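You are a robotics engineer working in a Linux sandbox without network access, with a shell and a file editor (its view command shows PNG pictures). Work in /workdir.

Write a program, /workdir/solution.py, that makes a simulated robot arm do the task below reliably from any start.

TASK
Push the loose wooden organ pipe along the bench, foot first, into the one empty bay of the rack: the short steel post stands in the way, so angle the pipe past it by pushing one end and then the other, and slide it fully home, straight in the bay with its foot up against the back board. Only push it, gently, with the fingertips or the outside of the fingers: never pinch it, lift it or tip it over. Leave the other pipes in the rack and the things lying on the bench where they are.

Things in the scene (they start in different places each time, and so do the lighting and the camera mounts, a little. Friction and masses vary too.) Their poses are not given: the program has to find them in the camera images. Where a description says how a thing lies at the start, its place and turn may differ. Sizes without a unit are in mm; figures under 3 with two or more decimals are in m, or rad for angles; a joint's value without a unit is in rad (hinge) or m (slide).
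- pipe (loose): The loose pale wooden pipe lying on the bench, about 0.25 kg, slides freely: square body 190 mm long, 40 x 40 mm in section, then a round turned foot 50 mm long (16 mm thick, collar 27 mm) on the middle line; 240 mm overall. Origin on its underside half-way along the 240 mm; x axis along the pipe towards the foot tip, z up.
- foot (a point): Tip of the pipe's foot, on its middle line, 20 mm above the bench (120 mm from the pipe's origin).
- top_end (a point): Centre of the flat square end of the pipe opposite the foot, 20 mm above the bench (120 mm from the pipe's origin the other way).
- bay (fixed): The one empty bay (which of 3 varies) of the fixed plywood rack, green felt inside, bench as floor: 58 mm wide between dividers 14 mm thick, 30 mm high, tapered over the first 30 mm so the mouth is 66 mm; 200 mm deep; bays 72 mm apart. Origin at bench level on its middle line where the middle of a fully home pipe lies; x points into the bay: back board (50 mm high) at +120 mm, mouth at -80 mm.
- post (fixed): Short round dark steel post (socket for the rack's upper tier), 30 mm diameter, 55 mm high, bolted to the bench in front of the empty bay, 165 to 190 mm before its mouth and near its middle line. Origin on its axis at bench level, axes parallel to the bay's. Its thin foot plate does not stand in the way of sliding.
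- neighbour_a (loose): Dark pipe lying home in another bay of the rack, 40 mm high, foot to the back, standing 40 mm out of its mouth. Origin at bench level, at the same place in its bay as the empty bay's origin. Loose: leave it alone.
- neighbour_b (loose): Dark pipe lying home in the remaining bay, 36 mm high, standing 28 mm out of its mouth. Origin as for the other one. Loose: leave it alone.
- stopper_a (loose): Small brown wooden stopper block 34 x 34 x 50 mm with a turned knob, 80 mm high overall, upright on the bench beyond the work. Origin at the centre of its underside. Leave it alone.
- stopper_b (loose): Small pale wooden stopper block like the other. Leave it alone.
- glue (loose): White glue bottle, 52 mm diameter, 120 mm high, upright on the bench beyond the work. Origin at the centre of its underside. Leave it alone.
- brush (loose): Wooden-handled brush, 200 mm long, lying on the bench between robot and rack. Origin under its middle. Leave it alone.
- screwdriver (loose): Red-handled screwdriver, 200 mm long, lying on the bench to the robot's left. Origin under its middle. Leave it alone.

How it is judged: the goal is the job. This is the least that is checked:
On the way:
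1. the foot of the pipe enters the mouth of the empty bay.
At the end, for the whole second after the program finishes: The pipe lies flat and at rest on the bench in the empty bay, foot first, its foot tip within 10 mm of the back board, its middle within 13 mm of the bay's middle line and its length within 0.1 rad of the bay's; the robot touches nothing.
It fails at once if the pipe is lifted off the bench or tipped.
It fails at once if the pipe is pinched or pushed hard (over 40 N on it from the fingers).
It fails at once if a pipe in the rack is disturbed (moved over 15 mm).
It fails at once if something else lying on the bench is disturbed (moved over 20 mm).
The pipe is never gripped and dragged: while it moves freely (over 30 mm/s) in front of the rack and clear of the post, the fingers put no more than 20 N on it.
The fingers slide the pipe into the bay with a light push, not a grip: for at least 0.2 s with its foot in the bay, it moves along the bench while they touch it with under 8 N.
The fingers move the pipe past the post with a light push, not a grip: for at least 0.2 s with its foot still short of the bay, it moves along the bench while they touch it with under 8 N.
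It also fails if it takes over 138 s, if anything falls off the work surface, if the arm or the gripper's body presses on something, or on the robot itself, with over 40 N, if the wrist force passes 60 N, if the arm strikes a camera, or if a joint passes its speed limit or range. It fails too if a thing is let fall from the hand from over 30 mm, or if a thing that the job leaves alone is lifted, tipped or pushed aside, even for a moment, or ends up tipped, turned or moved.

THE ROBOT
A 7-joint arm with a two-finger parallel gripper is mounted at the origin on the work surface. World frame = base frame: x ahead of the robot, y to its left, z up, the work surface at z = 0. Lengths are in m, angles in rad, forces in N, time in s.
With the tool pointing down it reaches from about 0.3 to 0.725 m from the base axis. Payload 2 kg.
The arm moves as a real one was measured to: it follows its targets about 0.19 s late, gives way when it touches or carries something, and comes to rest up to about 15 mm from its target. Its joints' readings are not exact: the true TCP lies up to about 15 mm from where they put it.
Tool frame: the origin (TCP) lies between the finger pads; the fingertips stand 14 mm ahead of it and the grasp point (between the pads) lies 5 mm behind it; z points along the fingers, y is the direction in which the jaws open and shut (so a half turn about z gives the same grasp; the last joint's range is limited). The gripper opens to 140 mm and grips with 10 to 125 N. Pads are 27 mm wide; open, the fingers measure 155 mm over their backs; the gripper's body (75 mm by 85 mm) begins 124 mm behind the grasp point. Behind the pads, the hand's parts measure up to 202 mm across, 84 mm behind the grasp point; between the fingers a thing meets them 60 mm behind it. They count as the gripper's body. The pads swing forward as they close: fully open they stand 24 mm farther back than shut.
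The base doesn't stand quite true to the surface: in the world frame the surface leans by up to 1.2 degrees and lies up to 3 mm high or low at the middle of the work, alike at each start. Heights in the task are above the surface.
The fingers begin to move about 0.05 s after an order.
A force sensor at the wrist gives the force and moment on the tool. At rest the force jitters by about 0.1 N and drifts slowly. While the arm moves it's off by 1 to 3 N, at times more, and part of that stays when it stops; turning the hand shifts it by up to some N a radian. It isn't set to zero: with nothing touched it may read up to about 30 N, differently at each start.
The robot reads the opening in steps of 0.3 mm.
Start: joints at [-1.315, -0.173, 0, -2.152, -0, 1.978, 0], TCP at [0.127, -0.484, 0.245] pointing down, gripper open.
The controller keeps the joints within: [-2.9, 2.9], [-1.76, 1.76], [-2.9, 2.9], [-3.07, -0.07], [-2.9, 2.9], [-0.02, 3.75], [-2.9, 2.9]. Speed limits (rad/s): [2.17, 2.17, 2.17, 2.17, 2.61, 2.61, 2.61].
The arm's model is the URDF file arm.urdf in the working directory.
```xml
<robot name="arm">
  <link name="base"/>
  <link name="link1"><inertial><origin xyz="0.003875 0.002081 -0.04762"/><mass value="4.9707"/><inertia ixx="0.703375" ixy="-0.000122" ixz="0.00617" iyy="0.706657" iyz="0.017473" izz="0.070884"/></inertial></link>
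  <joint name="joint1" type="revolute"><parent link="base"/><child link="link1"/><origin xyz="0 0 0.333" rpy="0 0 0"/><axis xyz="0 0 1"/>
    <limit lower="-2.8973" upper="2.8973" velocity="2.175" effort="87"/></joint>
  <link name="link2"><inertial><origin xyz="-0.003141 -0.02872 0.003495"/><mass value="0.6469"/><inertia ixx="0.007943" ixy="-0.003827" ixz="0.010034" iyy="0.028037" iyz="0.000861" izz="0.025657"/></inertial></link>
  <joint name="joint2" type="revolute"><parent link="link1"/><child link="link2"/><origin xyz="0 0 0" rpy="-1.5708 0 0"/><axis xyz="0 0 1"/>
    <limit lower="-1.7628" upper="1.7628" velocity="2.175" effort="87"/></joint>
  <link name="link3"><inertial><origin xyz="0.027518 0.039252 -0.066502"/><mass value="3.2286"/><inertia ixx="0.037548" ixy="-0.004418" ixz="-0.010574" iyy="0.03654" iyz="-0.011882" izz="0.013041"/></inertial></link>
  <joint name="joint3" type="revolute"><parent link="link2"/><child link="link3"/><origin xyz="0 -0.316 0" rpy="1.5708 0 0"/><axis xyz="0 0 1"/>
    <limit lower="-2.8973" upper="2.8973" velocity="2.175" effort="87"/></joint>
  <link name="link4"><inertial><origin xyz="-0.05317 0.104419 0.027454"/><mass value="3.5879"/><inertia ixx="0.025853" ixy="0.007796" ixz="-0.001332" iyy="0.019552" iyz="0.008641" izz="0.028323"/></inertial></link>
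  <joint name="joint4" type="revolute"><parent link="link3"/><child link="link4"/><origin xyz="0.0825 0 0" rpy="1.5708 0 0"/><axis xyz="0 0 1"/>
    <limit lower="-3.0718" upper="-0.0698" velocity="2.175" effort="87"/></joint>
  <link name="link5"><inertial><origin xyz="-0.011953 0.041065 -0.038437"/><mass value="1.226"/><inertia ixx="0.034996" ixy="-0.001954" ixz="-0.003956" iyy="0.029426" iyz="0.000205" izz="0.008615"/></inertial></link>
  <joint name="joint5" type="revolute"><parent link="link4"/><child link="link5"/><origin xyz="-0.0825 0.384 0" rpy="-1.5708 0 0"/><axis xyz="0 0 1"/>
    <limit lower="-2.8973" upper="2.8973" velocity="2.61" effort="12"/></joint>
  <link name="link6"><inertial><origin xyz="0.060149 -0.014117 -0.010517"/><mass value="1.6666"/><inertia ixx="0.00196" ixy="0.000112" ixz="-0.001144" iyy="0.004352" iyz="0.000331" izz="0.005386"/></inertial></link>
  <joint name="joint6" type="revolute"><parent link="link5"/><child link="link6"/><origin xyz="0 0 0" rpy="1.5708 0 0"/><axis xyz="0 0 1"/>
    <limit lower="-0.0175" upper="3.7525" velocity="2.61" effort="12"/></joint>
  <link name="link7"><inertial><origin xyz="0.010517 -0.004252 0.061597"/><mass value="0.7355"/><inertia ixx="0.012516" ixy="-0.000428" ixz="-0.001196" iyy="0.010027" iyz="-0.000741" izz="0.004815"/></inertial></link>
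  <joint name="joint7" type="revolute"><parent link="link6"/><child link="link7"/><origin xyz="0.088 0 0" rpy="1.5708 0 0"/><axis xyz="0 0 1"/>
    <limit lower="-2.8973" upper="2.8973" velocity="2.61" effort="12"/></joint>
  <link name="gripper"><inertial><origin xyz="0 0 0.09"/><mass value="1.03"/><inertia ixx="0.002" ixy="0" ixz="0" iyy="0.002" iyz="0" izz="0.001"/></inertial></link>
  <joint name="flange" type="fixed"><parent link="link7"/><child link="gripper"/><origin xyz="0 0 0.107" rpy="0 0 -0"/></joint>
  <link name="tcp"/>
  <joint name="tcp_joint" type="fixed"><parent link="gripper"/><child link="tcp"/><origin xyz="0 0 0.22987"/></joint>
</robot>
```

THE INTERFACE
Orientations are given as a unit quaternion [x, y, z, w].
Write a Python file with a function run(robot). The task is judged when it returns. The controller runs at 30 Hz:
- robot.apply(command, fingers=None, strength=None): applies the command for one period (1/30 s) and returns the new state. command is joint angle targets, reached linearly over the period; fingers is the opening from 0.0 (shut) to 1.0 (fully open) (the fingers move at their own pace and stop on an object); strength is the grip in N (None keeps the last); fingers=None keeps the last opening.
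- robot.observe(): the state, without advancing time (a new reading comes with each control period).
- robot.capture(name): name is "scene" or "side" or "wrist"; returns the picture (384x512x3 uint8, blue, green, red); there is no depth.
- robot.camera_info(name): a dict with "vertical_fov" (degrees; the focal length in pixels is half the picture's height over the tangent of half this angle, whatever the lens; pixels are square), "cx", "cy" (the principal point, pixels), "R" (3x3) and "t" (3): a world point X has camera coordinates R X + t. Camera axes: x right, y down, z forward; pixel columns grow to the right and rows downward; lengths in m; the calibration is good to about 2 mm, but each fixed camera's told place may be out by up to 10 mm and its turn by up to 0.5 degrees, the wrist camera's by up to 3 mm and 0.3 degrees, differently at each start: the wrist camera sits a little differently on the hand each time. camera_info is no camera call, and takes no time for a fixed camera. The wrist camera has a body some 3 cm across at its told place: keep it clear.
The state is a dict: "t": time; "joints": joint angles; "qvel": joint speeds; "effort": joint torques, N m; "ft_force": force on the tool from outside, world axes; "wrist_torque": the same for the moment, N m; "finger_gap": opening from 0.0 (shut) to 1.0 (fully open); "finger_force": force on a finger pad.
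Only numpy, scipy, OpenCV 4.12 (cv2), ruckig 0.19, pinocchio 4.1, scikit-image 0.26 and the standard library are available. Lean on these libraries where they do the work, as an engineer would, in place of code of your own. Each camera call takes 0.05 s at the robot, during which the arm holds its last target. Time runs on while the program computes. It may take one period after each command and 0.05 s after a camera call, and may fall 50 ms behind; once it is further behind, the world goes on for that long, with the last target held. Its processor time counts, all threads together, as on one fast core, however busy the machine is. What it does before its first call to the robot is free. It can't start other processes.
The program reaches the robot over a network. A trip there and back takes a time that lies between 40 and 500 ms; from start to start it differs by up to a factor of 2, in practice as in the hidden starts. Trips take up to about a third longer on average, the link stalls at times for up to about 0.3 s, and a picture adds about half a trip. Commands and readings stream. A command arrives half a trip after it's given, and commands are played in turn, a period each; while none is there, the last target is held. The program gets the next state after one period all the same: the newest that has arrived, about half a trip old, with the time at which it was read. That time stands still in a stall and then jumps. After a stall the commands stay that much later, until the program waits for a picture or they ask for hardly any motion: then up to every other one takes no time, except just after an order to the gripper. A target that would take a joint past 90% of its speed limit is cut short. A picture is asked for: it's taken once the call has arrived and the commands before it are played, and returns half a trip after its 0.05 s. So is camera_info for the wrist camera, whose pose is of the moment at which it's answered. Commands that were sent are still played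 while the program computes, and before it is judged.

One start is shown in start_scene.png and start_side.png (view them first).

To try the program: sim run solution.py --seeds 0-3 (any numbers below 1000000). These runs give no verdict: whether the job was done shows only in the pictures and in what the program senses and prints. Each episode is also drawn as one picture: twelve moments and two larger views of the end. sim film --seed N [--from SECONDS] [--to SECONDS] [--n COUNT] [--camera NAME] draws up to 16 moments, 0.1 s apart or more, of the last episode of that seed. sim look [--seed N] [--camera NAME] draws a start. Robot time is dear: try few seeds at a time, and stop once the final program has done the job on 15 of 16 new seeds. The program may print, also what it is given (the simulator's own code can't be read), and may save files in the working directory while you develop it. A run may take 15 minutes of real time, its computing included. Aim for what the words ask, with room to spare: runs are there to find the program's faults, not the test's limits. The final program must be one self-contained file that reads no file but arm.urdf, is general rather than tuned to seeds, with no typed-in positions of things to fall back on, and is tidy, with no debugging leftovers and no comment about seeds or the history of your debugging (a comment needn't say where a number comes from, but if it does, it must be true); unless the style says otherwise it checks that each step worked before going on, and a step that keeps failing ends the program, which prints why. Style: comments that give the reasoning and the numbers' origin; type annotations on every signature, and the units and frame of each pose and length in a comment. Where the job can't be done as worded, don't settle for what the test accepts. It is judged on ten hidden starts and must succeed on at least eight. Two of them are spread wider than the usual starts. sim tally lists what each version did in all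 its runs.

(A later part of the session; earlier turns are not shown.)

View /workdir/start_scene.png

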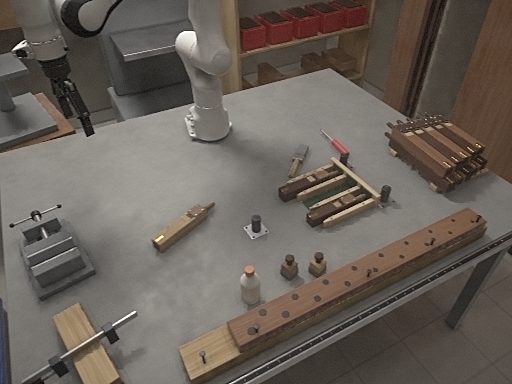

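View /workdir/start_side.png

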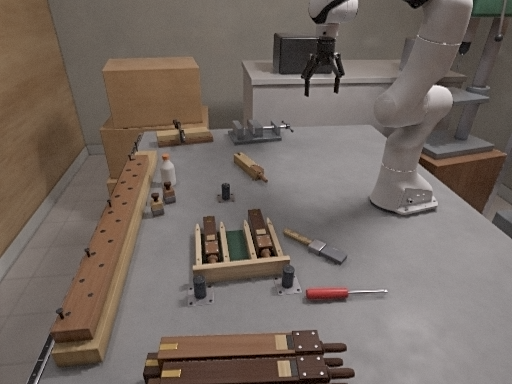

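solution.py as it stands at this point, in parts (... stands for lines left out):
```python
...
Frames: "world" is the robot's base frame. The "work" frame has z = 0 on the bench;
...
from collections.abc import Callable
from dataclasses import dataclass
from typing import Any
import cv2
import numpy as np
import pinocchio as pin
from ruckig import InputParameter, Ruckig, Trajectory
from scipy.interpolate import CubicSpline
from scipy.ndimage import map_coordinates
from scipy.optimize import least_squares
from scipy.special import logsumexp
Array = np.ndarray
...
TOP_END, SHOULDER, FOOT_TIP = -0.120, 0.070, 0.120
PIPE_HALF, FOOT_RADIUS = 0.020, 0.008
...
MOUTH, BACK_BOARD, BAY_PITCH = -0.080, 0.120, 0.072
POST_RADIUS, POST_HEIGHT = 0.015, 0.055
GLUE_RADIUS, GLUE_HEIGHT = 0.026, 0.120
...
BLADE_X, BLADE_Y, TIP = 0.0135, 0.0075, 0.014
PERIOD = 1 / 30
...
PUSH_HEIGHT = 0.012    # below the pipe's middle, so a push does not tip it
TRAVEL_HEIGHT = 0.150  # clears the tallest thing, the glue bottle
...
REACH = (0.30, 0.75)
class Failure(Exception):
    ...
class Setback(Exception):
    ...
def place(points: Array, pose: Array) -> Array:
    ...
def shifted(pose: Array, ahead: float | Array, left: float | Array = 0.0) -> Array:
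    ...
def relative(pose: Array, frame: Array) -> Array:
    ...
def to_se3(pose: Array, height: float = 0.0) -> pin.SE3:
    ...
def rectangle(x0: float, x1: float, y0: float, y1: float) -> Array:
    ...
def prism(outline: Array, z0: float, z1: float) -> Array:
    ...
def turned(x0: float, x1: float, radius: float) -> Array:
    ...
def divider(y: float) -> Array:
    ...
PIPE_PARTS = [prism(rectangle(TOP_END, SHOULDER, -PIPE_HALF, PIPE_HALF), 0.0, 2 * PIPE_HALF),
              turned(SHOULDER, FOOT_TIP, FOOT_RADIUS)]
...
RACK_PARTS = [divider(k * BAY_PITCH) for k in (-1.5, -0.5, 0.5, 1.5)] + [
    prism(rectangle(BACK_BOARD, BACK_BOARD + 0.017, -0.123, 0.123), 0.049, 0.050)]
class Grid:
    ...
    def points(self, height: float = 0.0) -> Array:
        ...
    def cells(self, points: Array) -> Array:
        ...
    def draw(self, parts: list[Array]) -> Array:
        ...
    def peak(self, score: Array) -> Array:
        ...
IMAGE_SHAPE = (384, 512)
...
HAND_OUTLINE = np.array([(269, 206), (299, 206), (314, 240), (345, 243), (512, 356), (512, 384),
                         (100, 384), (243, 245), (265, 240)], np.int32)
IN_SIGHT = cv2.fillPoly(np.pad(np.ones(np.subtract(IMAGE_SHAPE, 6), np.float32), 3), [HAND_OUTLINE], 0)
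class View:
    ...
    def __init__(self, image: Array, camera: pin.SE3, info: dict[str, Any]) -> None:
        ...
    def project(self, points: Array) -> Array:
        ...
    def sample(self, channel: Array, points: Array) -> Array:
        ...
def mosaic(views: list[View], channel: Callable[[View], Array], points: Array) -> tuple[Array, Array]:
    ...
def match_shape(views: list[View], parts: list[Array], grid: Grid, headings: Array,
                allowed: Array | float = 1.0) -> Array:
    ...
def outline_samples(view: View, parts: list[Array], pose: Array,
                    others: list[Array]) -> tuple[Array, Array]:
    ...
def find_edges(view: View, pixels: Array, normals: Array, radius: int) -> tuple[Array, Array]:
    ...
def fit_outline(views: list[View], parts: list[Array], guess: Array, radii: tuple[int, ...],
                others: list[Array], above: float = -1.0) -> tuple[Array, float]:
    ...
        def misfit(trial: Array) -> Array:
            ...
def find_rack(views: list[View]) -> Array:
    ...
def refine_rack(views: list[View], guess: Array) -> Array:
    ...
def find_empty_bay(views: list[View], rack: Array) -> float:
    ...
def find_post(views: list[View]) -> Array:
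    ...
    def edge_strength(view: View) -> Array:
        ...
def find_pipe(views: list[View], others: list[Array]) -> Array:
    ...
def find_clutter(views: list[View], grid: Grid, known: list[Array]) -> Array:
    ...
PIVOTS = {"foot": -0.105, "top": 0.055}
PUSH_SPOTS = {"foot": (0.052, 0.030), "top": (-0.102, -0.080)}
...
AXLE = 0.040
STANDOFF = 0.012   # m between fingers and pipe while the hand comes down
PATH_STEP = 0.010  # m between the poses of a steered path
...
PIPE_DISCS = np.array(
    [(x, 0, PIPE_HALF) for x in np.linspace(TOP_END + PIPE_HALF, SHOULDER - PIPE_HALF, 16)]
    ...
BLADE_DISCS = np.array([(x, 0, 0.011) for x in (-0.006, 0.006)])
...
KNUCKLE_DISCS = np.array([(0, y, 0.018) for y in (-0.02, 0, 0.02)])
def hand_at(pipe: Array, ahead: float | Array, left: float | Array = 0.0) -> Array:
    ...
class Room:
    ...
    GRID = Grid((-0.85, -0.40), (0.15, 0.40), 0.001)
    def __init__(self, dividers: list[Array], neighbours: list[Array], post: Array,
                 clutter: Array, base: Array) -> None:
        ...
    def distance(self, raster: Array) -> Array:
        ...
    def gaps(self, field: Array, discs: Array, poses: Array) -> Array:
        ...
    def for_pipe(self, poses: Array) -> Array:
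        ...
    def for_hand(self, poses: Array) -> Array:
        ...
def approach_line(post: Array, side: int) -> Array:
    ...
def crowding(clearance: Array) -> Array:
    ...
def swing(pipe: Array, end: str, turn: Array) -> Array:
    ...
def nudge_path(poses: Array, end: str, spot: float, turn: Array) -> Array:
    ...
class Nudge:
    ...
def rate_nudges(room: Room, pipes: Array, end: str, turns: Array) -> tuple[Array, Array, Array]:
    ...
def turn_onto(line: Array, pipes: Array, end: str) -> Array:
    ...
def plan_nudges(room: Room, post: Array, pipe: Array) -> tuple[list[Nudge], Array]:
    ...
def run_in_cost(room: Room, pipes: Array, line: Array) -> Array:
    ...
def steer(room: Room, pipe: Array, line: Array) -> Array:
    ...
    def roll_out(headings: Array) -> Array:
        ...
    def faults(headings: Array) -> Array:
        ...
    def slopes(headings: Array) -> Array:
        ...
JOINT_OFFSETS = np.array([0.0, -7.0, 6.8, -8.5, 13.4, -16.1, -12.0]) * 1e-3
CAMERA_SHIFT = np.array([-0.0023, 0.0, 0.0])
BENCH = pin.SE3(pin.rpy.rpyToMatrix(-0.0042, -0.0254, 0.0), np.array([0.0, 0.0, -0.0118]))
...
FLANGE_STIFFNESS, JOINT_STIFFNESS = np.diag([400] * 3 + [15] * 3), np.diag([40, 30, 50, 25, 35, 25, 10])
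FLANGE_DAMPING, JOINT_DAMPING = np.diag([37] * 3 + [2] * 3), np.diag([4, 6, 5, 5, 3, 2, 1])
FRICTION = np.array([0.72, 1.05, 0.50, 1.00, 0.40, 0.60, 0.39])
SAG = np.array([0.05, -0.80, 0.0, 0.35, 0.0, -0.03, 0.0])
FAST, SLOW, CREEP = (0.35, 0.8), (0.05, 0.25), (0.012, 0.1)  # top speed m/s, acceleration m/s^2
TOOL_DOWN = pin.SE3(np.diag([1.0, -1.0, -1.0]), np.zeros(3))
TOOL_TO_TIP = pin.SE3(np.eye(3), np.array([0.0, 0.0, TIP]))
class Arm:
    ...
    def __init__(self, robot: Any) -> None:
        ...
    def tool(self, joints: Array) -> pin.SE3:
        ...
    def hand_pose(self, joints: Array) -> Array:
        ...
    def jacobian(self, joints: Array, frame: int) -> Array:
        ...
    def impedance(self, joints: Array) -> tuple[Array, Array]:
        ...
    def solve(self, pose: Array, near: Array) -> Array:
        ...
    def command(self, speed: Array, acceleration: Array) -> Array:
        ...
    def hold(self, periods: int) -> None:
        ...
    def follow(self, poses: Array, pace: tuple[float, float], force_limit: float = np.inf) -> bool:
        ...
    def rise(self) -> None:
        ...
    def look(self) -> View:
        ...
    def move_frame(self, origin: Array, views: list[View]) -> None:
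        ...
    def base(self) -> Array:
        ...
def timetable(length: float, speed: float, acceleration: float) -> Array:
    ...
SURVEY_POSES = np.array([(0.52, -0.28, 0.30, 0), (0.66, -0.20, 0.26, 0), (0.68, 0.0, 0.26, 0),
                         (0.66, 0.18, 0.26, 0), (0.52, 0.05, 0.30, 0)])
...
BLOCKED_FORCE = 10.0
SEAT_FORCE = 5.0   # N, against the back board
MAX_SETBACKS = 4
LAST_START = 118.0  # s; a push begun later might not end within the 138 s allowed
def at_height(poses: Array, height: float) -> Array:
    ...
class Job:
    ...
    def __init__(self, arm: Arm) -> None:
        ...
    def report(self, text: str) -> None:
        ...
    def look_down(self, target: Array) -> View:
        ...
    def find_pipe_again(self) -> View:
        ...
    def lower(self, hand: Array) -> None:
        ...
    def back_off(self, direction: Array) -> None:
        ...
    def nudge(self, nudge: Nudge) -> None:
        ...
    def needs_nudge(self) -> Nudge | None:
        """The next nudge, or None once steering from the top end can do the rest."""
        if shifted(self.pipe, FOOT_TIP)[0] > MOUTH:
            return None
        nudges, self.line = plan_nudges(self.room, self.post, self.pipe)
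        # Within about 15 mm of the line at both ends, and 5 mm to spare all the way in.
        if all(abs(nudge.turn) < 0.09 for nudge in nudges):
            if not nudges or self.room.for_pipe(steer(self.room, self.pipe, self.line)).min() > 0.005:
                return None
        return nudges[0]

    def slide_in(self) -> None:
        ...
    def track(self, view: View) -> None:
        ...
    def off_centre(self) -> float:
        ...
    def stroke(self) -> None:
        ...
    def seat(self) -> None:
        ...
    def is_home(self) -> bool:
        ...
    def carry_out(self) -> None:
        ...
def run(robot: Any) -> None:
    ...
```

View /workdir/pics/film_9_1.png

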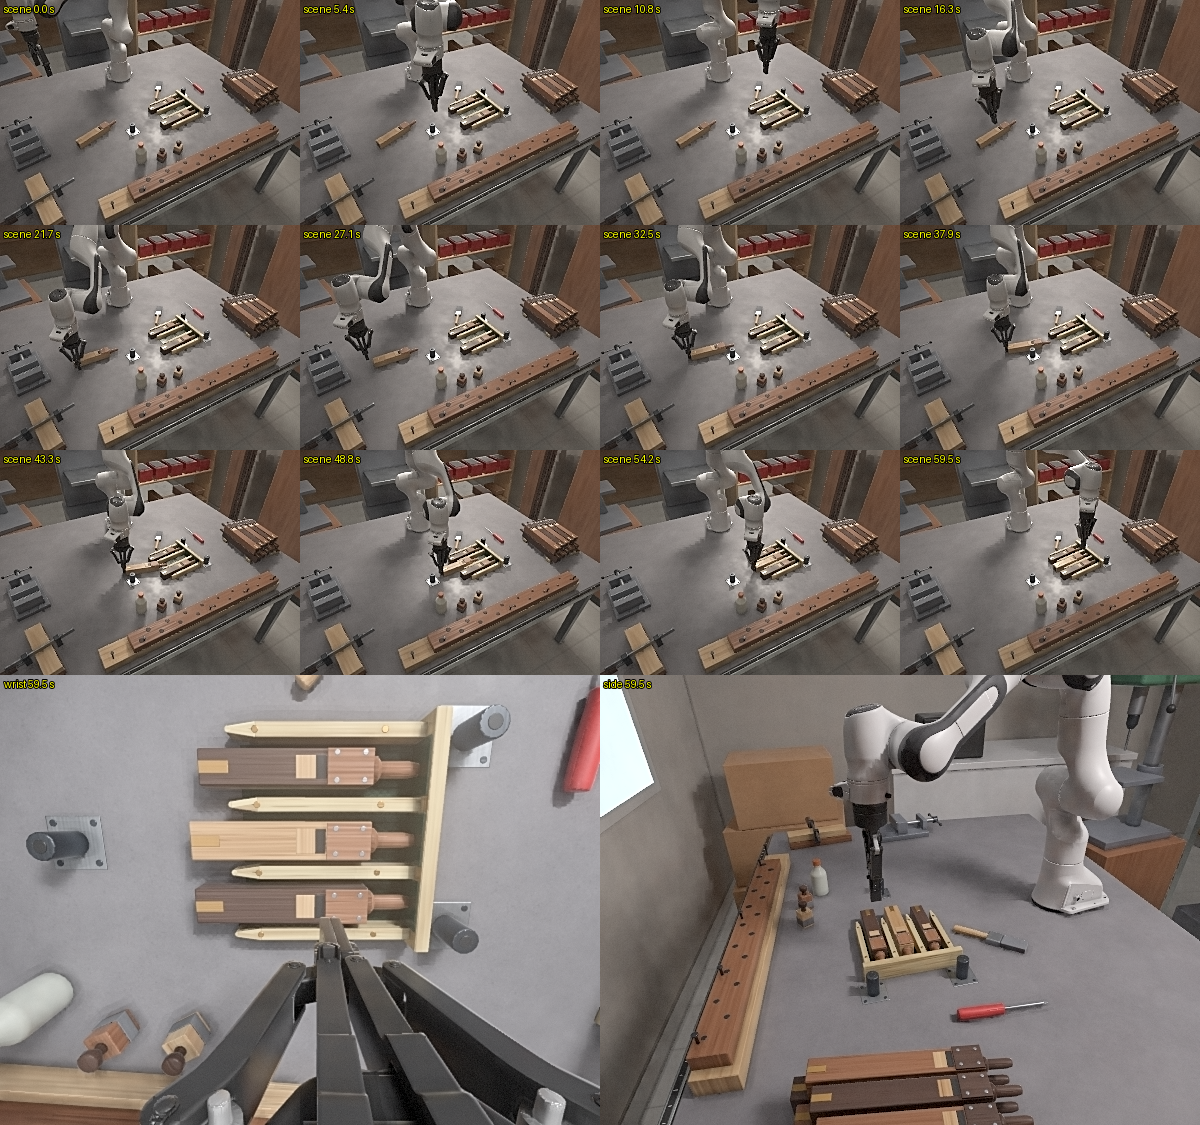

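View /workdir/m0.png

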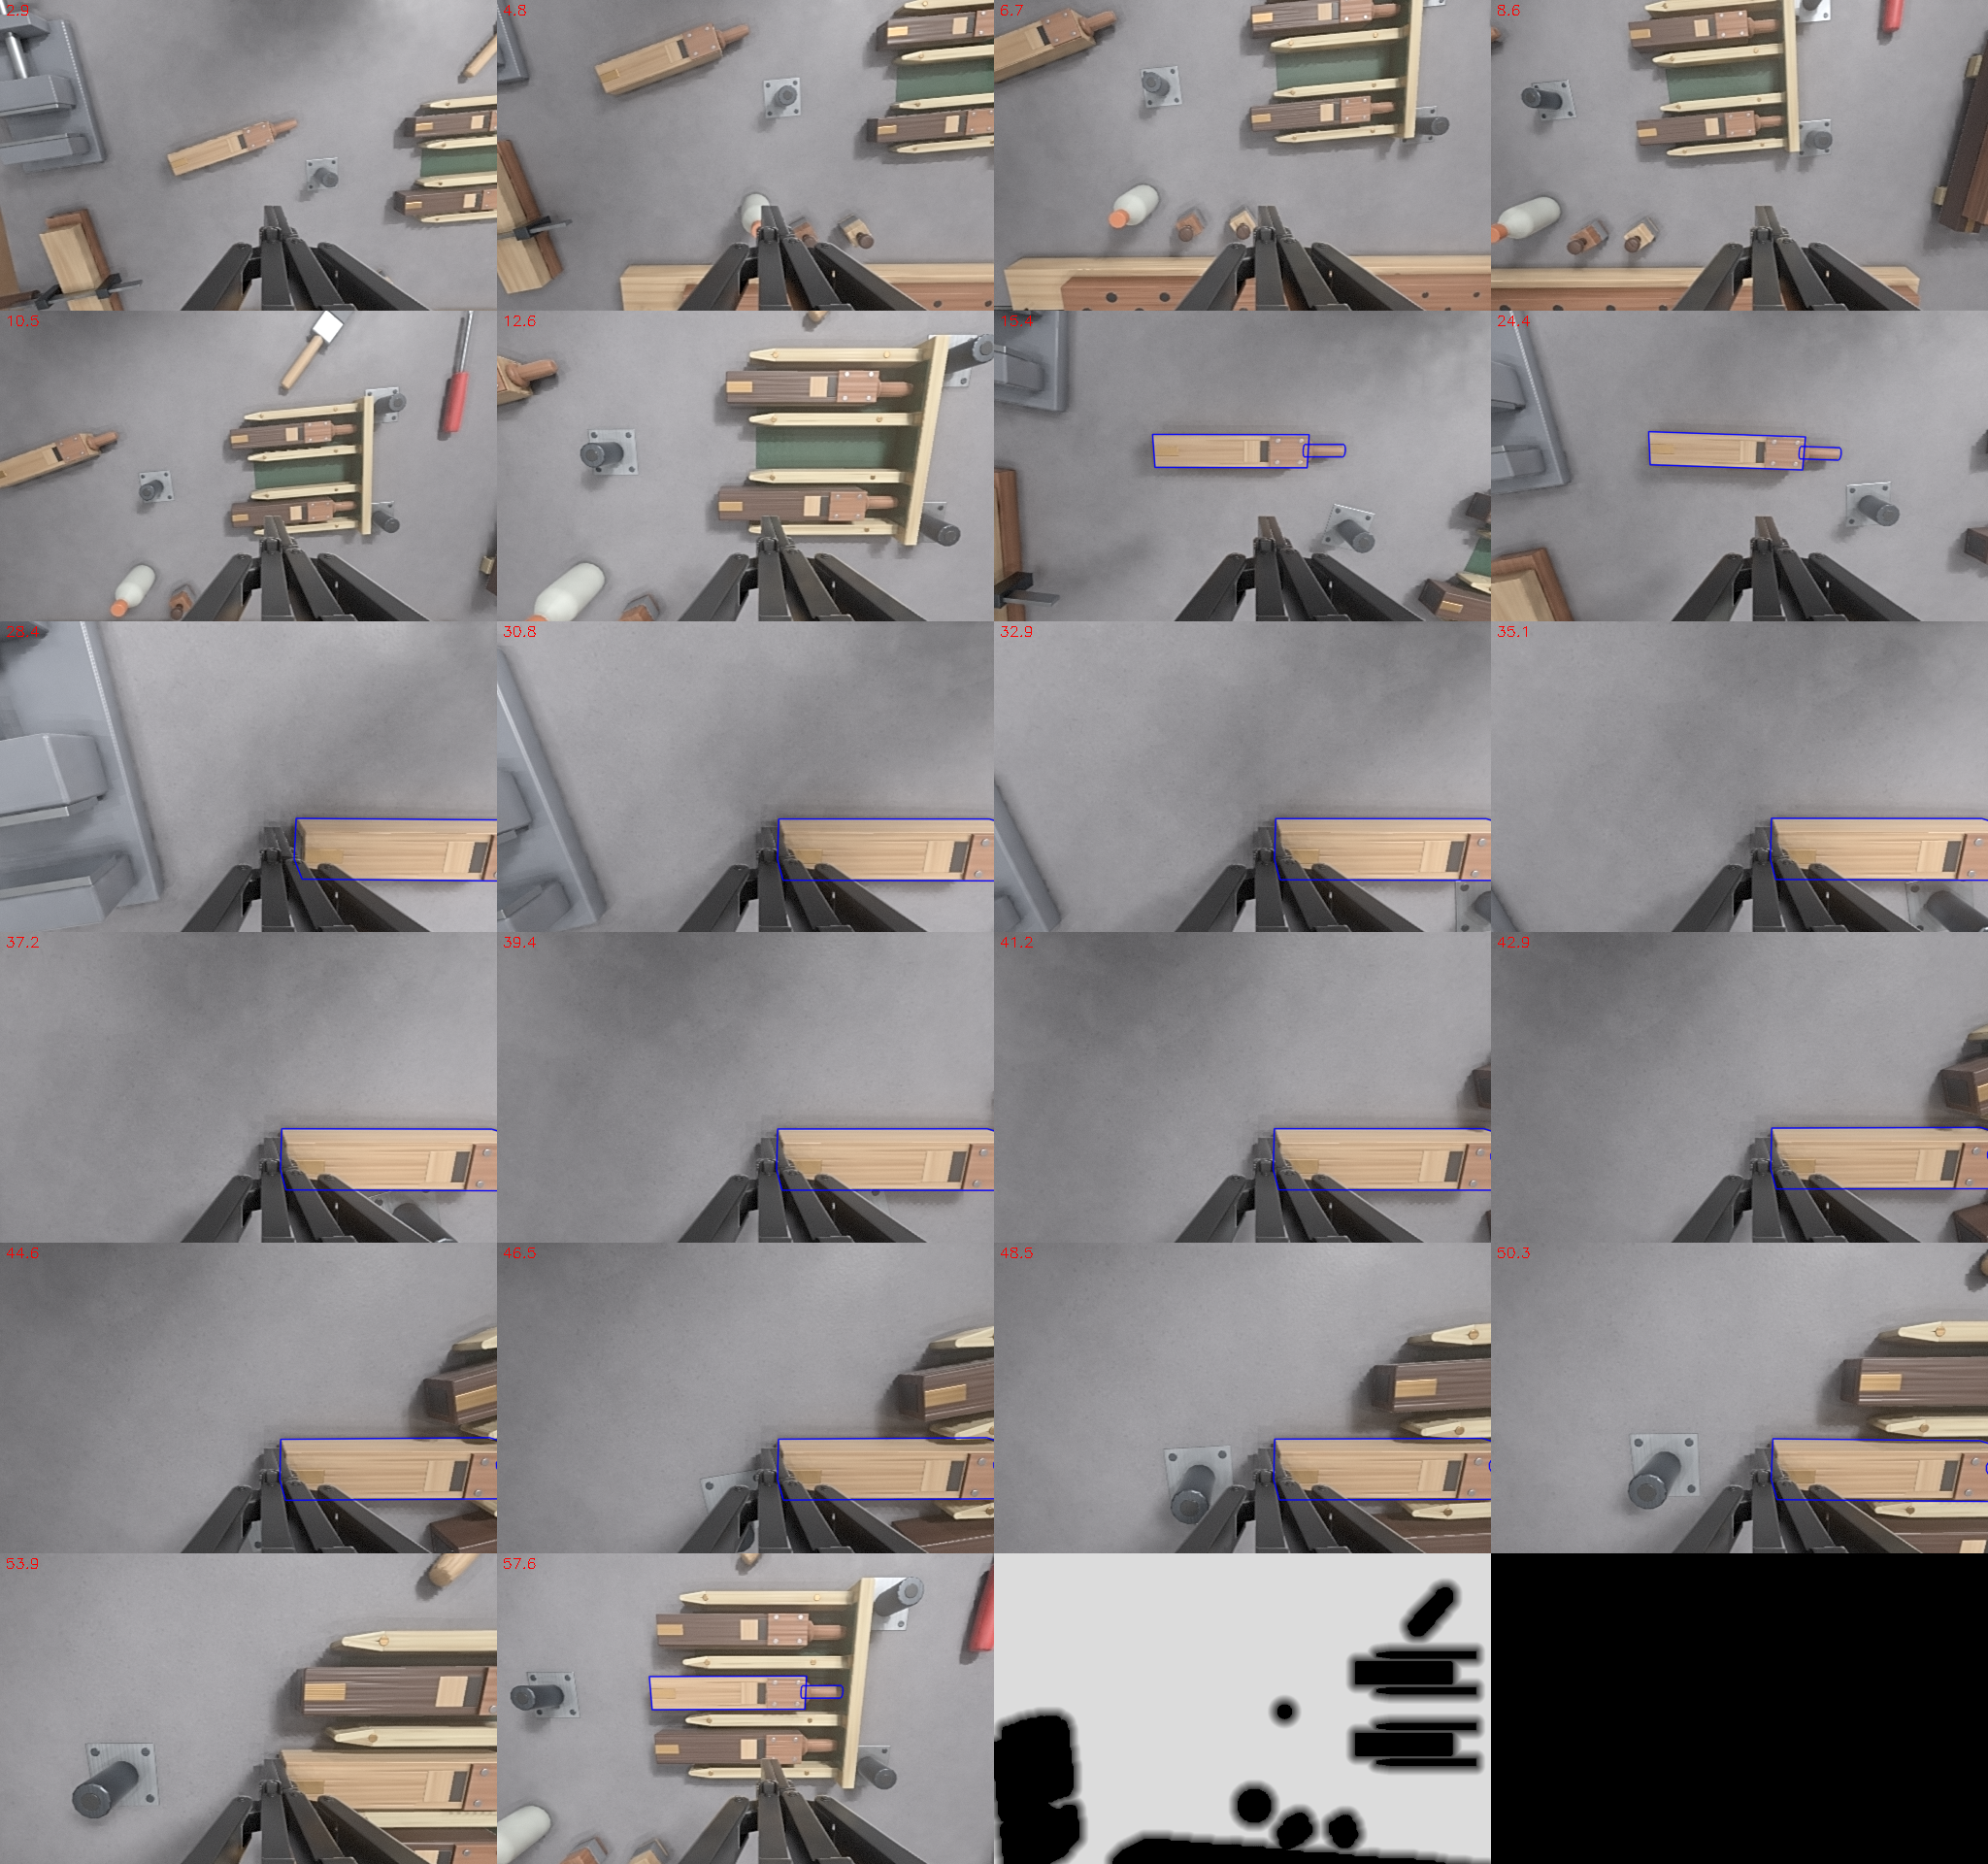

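```bash
cd /workdir; sed -i 's/abs(nudge.turn) < 0.09/abs(nudge.turn) < 0.06/; s/Within about 15 mm of the line/Within about 10 mm of the line/' solution.py; cat solution.py wrap.txt > dev.py; sim run dev.py --seeds 2-4;  sim run dev.py --seeds 7
python3 -c "
import pickle,glob,cv2,numpy as np
R=[]
for f in sorted(glob.glob('d/run*')):
  L=pickle.load(open(f,'rb'));im=L['views'][0]['im'];b,g,r=cv2.split(im.astype(np.float32));w=cv2.blur(r-b,(3,3));w-=np.median(w)
  lg=np.log((b+g+r)/3+10);e=cv2.magnitude(cv2.Sobel(lg,-1,1,0),cv2.Sobel(lg,-1,0,1))
  c=lambda x:cv2.cvtColor(np.clip(x,0,255).astype(np.uint8),8)
  R.append(np.hstack([im,c(128-w*10),c(e*400),cv2.cvtColor(cv2.resize(L['room'].T[::-1],(480,384)),8)]))
cv2.imwrite('m0.png',np.vstack(R))
"
```

View /workdir/m0.png

```text
seed 2: ran (61.84 s, 0.68 s of it while the program computed)
  peaks (forces smoothed over 0.04 s; joint_speed as a share of its limit): {'wrist_N': 4.81, 'joint_speed': 0.43}
  printed:
     12.7 s  pipe (-381, -85) mm -0.078 rad  post at [-253.   -2.] mm
         seen [-381.  -85.  -79.] dev [-0.1 -0.2 -1.3]
     15.3 s  pipe (-381, -85) mm -0.079 rad  pushing the top end round by +0.20 rad
         seen [-380.  -95.  130.] dev [0.2 1.6 9.1]
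     23.8 s  pipe (-380, -95) mm +0.130 rad  pushing the foot end round by +0.11 rad
         seen [-383.  -85.  242.] dev [-0.4 -1.8  0.9]
     31.2 s  pipe (-383, -85) mm +0.242 rad  sliding it in
         trk t=35.0 [-383.  -86.  241.] dev [-0.9 -0.4 -1.6] hand [-138.8    1.2    3.2] err [-0.4  1.   0.8  1.6] clr 30.5
         trk t=37.3 [-335.  -74.  253.] dev [1.1 0.  0.1] hand [-128.6    0.5    0.7] err [-1.  -1.  -1.1  0.8] clr 24.9
         trk t=39.6 [-286.  -62.  266.] dev [ 1.1 -0.8 -2.4] hand [-128.6    0.3    2.6] err [-0.7 -0.9 -1.1  0.2] clr 14.6
         trk t=41.7 [-237.  -50.  281.] dev [ 1.1 -1.2 -2.5] hand [-128.6    0.4    2. ] err [-0.3 -0.9 -1.  -0.6] clr 16.0
         trk t=43.4 [-207.  -43.  282.] dev [ 1.  -1.2 -3.5] hand [-128.5    0.3    2.4] err [-0.2 -0.9 -1.  -1.1] clr 14.0
         trk t=45.1 [-177.  -36.  286.] dev [ 1.1 -1.4 -5. ] hand [-128.6    0.2    3.5] err [ 0.3 -0.8 -1.  -1.4] clr 8.3
         trk t=46.8 [-146.  -29.  307.] dev [ 1.1 -1.7 -7. ] hand [-128.6    0.2    5. ] err [ 0.5 -0.7 -1.  -2. ] clr 4.7
         trk t=48.5 [-116.  -21.  284.] dev [ 1.  -1.9 -4. ] hand [-128.5    0.8    1.1] err [ 0.5 -0.7 -1.  -2.9] clr 1.3
         trk t=50.6 [-86. -11. 152.] dev [ 1.2 -1.1 -2.2] hand [-128.7    1.    -1.7] err [ 0.6 -0.4 -0.8 -3.9] clr 3.0
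         trk t=52.4 [-54.  -4.  74.] dev [ 1.3 -0.2  3.6] hand [-128.8    1.6   -8.2] err [ 0.7 -0.  -0.8 -4.6] clr 5.1
     52.4 s  pipe (-54, -4) mm +0.074 rad  seating it
         seen [1. 3. 1.] dev [1.9 2.6 0.8]
     59.9 s  pipe (1, 3) mm +0.001 rad  gap to the back board -0.5 mm
    Done: the pipe is home.
    d/run_1799218777616.pkl
seed 3: ran (67.43 s, 0.64 s of it while the program computed)
  peaks (forces smoothed over 0.04 s; joint_speed as a share of its limit): {'wrist_N': 4.33, 'joint_speed': 0.43}
  printed:
     13.7 s  pipe (-355, 89) mm +0.519 rad  post at [-255.    5.] mm
         seen [-355.   88.  519.] dev [ 0.1 -0.6  0.4]
     16.4 s  pipe (-355, 88) mm +0.519 rad  pushing the foot end round by -0.35 rad
         seen [-343.   56.  140.] dev [ -0.3   2.7 -25.6]
     25.6 s  pipe (-343, 56) mm +0.140 rad  pushing the top end round by -0.39 rad
         seen [-342.   74. -298.] dev [  0.8  -3.5 -42.4]
     35.1 s  pipe (-342, 74) mm -0.298 rad  sliding it in
         trk t=39.1 [-341.   74. -297.] dev [ 0.6 -0.1  0.6] hand [-141.2    1.     4.1] err [-0.8  1.1  0.7  4.7] clr 17.5
         trk t=41.8 [-294.   60. -201.] dev [1.2 1.5 1.9] hand [-128.7   -1.    -0.1] err [-2.3 -0.3  0.   1.8] clr 11.1
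         trk t=44.2 [-247.   51. -260.] dev [ 0.4 -0.3  2.3] hand [-127.9   -0.9   -1.5] err [-1.8 -0.1 -0.1  0.8] clr 11.4
         trk t=46.1 [-218.   43. -263.] dev [ 0.8 -0.4  2. ] hand [-128.3   -0.8   -1.9] err [-1.5 -0.1 -0.1  0.1] clr 11.4
         trk t=48.0 [-190.   35. -263.] dev [ 0.8 -0.1  3.3] hand [-128.3   -0.7   -4. ] err [-1.4  0.  -0.2 -0.7] clr 11.4
         trk t=49.9 [-160.   28. -260.] dev [1.  0.6 6.8] hand [-128.5   -0.8   -7.6] err [-0.7 -0.2  0.3 -0.8] clr 8.3
         trk t=51.8 [-131.   21. -281.] dev [ 0.6 -0.1 11.1] hand [-128.1   -0.1  -13.4] err [-0.9 -0.6  0.3 -2.3] clr 5.8
         trk t=53.9 [-102.   11. -148.] dev [0.7 1.7 8.8] hand [-128.2   -0.3  -11.8] err [-0.2  0.5  0.4 -3. ] clr 4.5
         trk t=55.9 [-72.   6. -89.] dev [0.9 0.7 3.2] hand [-128.4   -0.4   -7.4] err [-0.   0.2  0.5 -4.1] clr 4.7
         trk t=57.9 [-41.   2. -26.] dev [1.  0.5 2.7] hand [-128.5   -0.3   -7.1] err [ 0.2  0.2  0.5 -4.4] clr 6.4
     57.9 s  pipe (-41, 2) mm -0.026 rad  seating it
         seen [1. 1. 2.] dev [0.3 1.  2. ]
     65.4 s  pipe (1, 1) mm +0.002 rad  gap to the back board 0.3 mm
    Done: the pipe is home.
    d/run_1799218779207.pkl
seed 4: ran (69.18 s, 0.68 s of it while the program computed)
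  peaks (forces smoothed over 0.04 s; joint_speed as a share of its limit): {'wrist_N': 3.99, 'joint_speed': 0.42}
  printed:
     13.0 s  pipe (-336, -83) mm +0.068 rad  post at [-244.   -8.] mm
         seen [-337.  -83.   66.] dev [-0.9  0.5 -2. ]
     15.5 s  pipe (-337, -83) mm +0.066 rad  pushing the foot end round by +0.07 rad
         seen [-337.  -75.  145.] dev [-0.1  0.9 12.9]
     22.6 s  pipe (-337, -75) mm +0.145 rad  pushing the top end round by +0.16 rad
         seen [-336.  -81.  301.] dev [-0.1  2.6 -1.9]
     30.9 s  pipe (-336, -81) mm +0.301 rad  pushing the foot end round by -0.03 rad
         seen [-336.  -82.  292.] dev [ 0.2  1.8 16.5]
     38.5 s  pipe (-336, -82) mm +0.292 rad  sliding it in
         trk t=42.5 [-337.  -81.  293.] dev [-0.6  1.3  0.6] hand [-139.1   -0.     1.3] err [-0.5  1.   0.7  2. ] clr 20.1
         trk t=44.8 [-291.  -66.  282.] dev [-0.4  1.1  9. ] hand [-127.1   -0.6   -7.5] err [-0.8 -0.8 -0.8  1.5] clr 8.7
         trk t=47.1 [-244.  -51.  240.] dev [-1.   0.8 10.6] hand [-126.5   -0.5  -10.4] err [-0.6 -0.7 -0.7  0.2] clr 7.2
         trk t=48.9 [-216.  -45.  280.] dev [0.1 0.4 6.5] hand [-127.6   -0.8   -6. ] err [-0.5 -0.8 -0.7  0.5] clr 8.4
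         trk t=50.6 [-188.  -37.  284.] dev [-0.7 -0.2  3.3] hand [-126.8   -0.8   -3.5] err [-0.4 -0.8 -0.7 -0.2] clr 9.0
         trk t=52.3 [-159.  -29.  285.] dev [ 0.2 -0.5 -0.6] hand [-127.7   -1.1    0. ] err [-0.1 -0.8 -0.6 -0.6] clr 7.6
         trk t=54.1 [-131.  -22.  279.] dev [-0.8 -1.1 -2.2] hand [-126.7   -1.1    0.7] err [ 0.  -0.8 -0.5 -1.4] clr 4.6
         trk t=55.9 [-101.  -13.  217.] dev [ 1.1 -1.3  0.7] hand [-128.6   -0.4   -2.8] err [ 0.3 -0.7 -0.4 -2. ] clr 3.6
         trk t=58.2 [-72.  -3.  50.] dev [-0.  -0.5 -1.7] hand [-127.5   -0.6   -1.2] err [ 0.4 -0.5 -0.2 -2.9] clr 6.7
         trk t=60.0 [-42.  -1.  14.] dev [-0.8 -0.4 -1.8] hand [-126.7   -0.5   -1.7] err [ 0.6 -0.1 -0.2 -3.6] clr 7.5
     60.0 s  pipe (-42, -1) mm +0.014 rad  seating it
         seen [ 3. -1. -2.] dev [ 0.5 -0.9 -1.8]
     67.2 s  pipe (3, -1) mm -0.002 rad  gap to the back board -1.6 mm
    Done: the pipe is home.
    d/run_1799218780022.pkl
seed 2 drawn, picture: /workdir/pics/film_12_2.png
seed 3 drawn, picture: /workdir/pics/film_12_3.png
seed 4 drawn, picture: /workdir/pics/film_12_4.png
3 run
seed 7: ran (83.62 s, 0.77 s of it while the program computed)
  peaks (forces smoothed over 0.04 s; joint_speed as a share of its limit): {'wrist_N': 4.09, 'joint_speed': 0.43}
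  printed:
     14.7 s  pipe (-622, 109) mm +0.115 rad  post at [-256.   12.] mm
         seen [-622.  111.  112.] dev [ 0.   1.3 -2.6]
     18.3 s  pipe (-622, 111) mm +0.112 rad  pushing the top end round by -0.64 rad
         seen [-616.  142. -570.] dev [  0.1  -3.2 -39.5]
     29.2 s  pipe (-616, 142) mm -0.570 rad  pushing the foot end round by +0.27 rad
         seen [-605.  167. -285.] dev [-0.4 -0.4 15.3]
     37.5 s  pipe (-605, 167) mm -0.285 rad  sliding it in
         trk t=41.5 [-604.  168. -281.] dev [0.2 0.8 4.6] hand [-141.6    1.9    2.4] err [-1.2  2.5  0.9  7.1] clr 221.8
         trk t=44.4 [-558.  157. -272.] dev [0.3 2.5 9.2] hand [-127.8    1.2   -3.9] err [-2.3  1.3 -0.4  5.3] clr 202.5
         trk t=46.8 [-512.  146. -281.] dev [-0.6  1.5 10.5] hand [-126.9    1.3   -5.4] err [-2.2  1.  -0.4  5.1] clr 157.7
         trk t=49.1 [-466.  135. -295.] dev [-0.4  1.5  7.9] hand [-127.1    1.    -3.5] err [-1.9  0.8 -0.3  4.4] clr 113.6
         trk t=51.4 [-419.  122. -333.] dev [0.3 0.9 6.9] hand [-127.8    1.    -3.2] err [-1.6  0.6 -0.3  3.6] clr 70.0
         trk t=53.9 [-372.  107. -345.] dev [0.3 0.8 7.1] hand [-127.8    1.1   -4.5] err [-1.1  0.4 -0.3  2.6] clr 35.1
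         trk t=56.3 [-326.   91. -344.] dev [-0.4  0.8  5.7] hand [-127.1    0.6   -4.5] err [-0.9 -0.1  0.3  1.2] clr 23.4
         trk t=58.7 [-279.   75. -347.] dev [0.  0.2 2.6] hand [-127.5    0.5   -2.9] err [-0.4 -0.1  0.4 -0.3] clr 16.2
         trk t=61.2 [-232.   58. -345.] dev [-0.   0.1  2.3] hand [-127.5    0.6   -4.1] err [-0.  -0.   0.4 -1.8] clr 16.3
         trk t=63.2 [-204.   48. -341.] dev [-0.   0.2  0.8] hand [-127.5    0.7   -3.4] err [ 0.3  0.1  0.4 -2.6] clr 11.1
         trk t=65.2 [-175.   38. -330.] dev [-0.4  0.5  0.6] hand [-127.1    0.7   -3.9] err [ 0.5  0.2  0.4 -3.3] clr 8.3
         trk t=67.2 [-147.   28. -308.] dev [-0.6  0.7  0.8] hand [-126.9    0.7   -4.7] err [ 0.8  0.4  0.5 -3.9] clr 5.8
         trk t=69.1 [-117.   20. -278.] dev [-0.   1.4 11.9] hand [-127.5    1.6  -16.1] err [ 1.   0.5  0.5 -4.2] clr 2.9
         trk t=71.5 [ -88.   10. -132.] dev [-0.1  1.5  2.9] hand [-127.4    1.2   -7.1] err [ 0.8  0.6  0.7 -4.3] clr 3.8
         trk t=73.5 [-58.   5. -77.] dev [0.2 1.  1.4] hand [-127.7    1.    -6.2] err [ 0.7  0.6  0.8 -4.9] clr 4.2
     73.5 s  pipe (-58, 5) mm -0.077 rad  seating it
         seen [ 1. -0.  7.] dev [ 0.4 -0.1  7.1]
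     81.6 s  pipe (1, -0) mm +0.007 rad  gap to the back board -0.3 mm
    Done: the pipe is home.
    d/run_1799218822634.pkl
seed 7 drawn, picture: /workdir/pics/film_13_7.png
1 run
```

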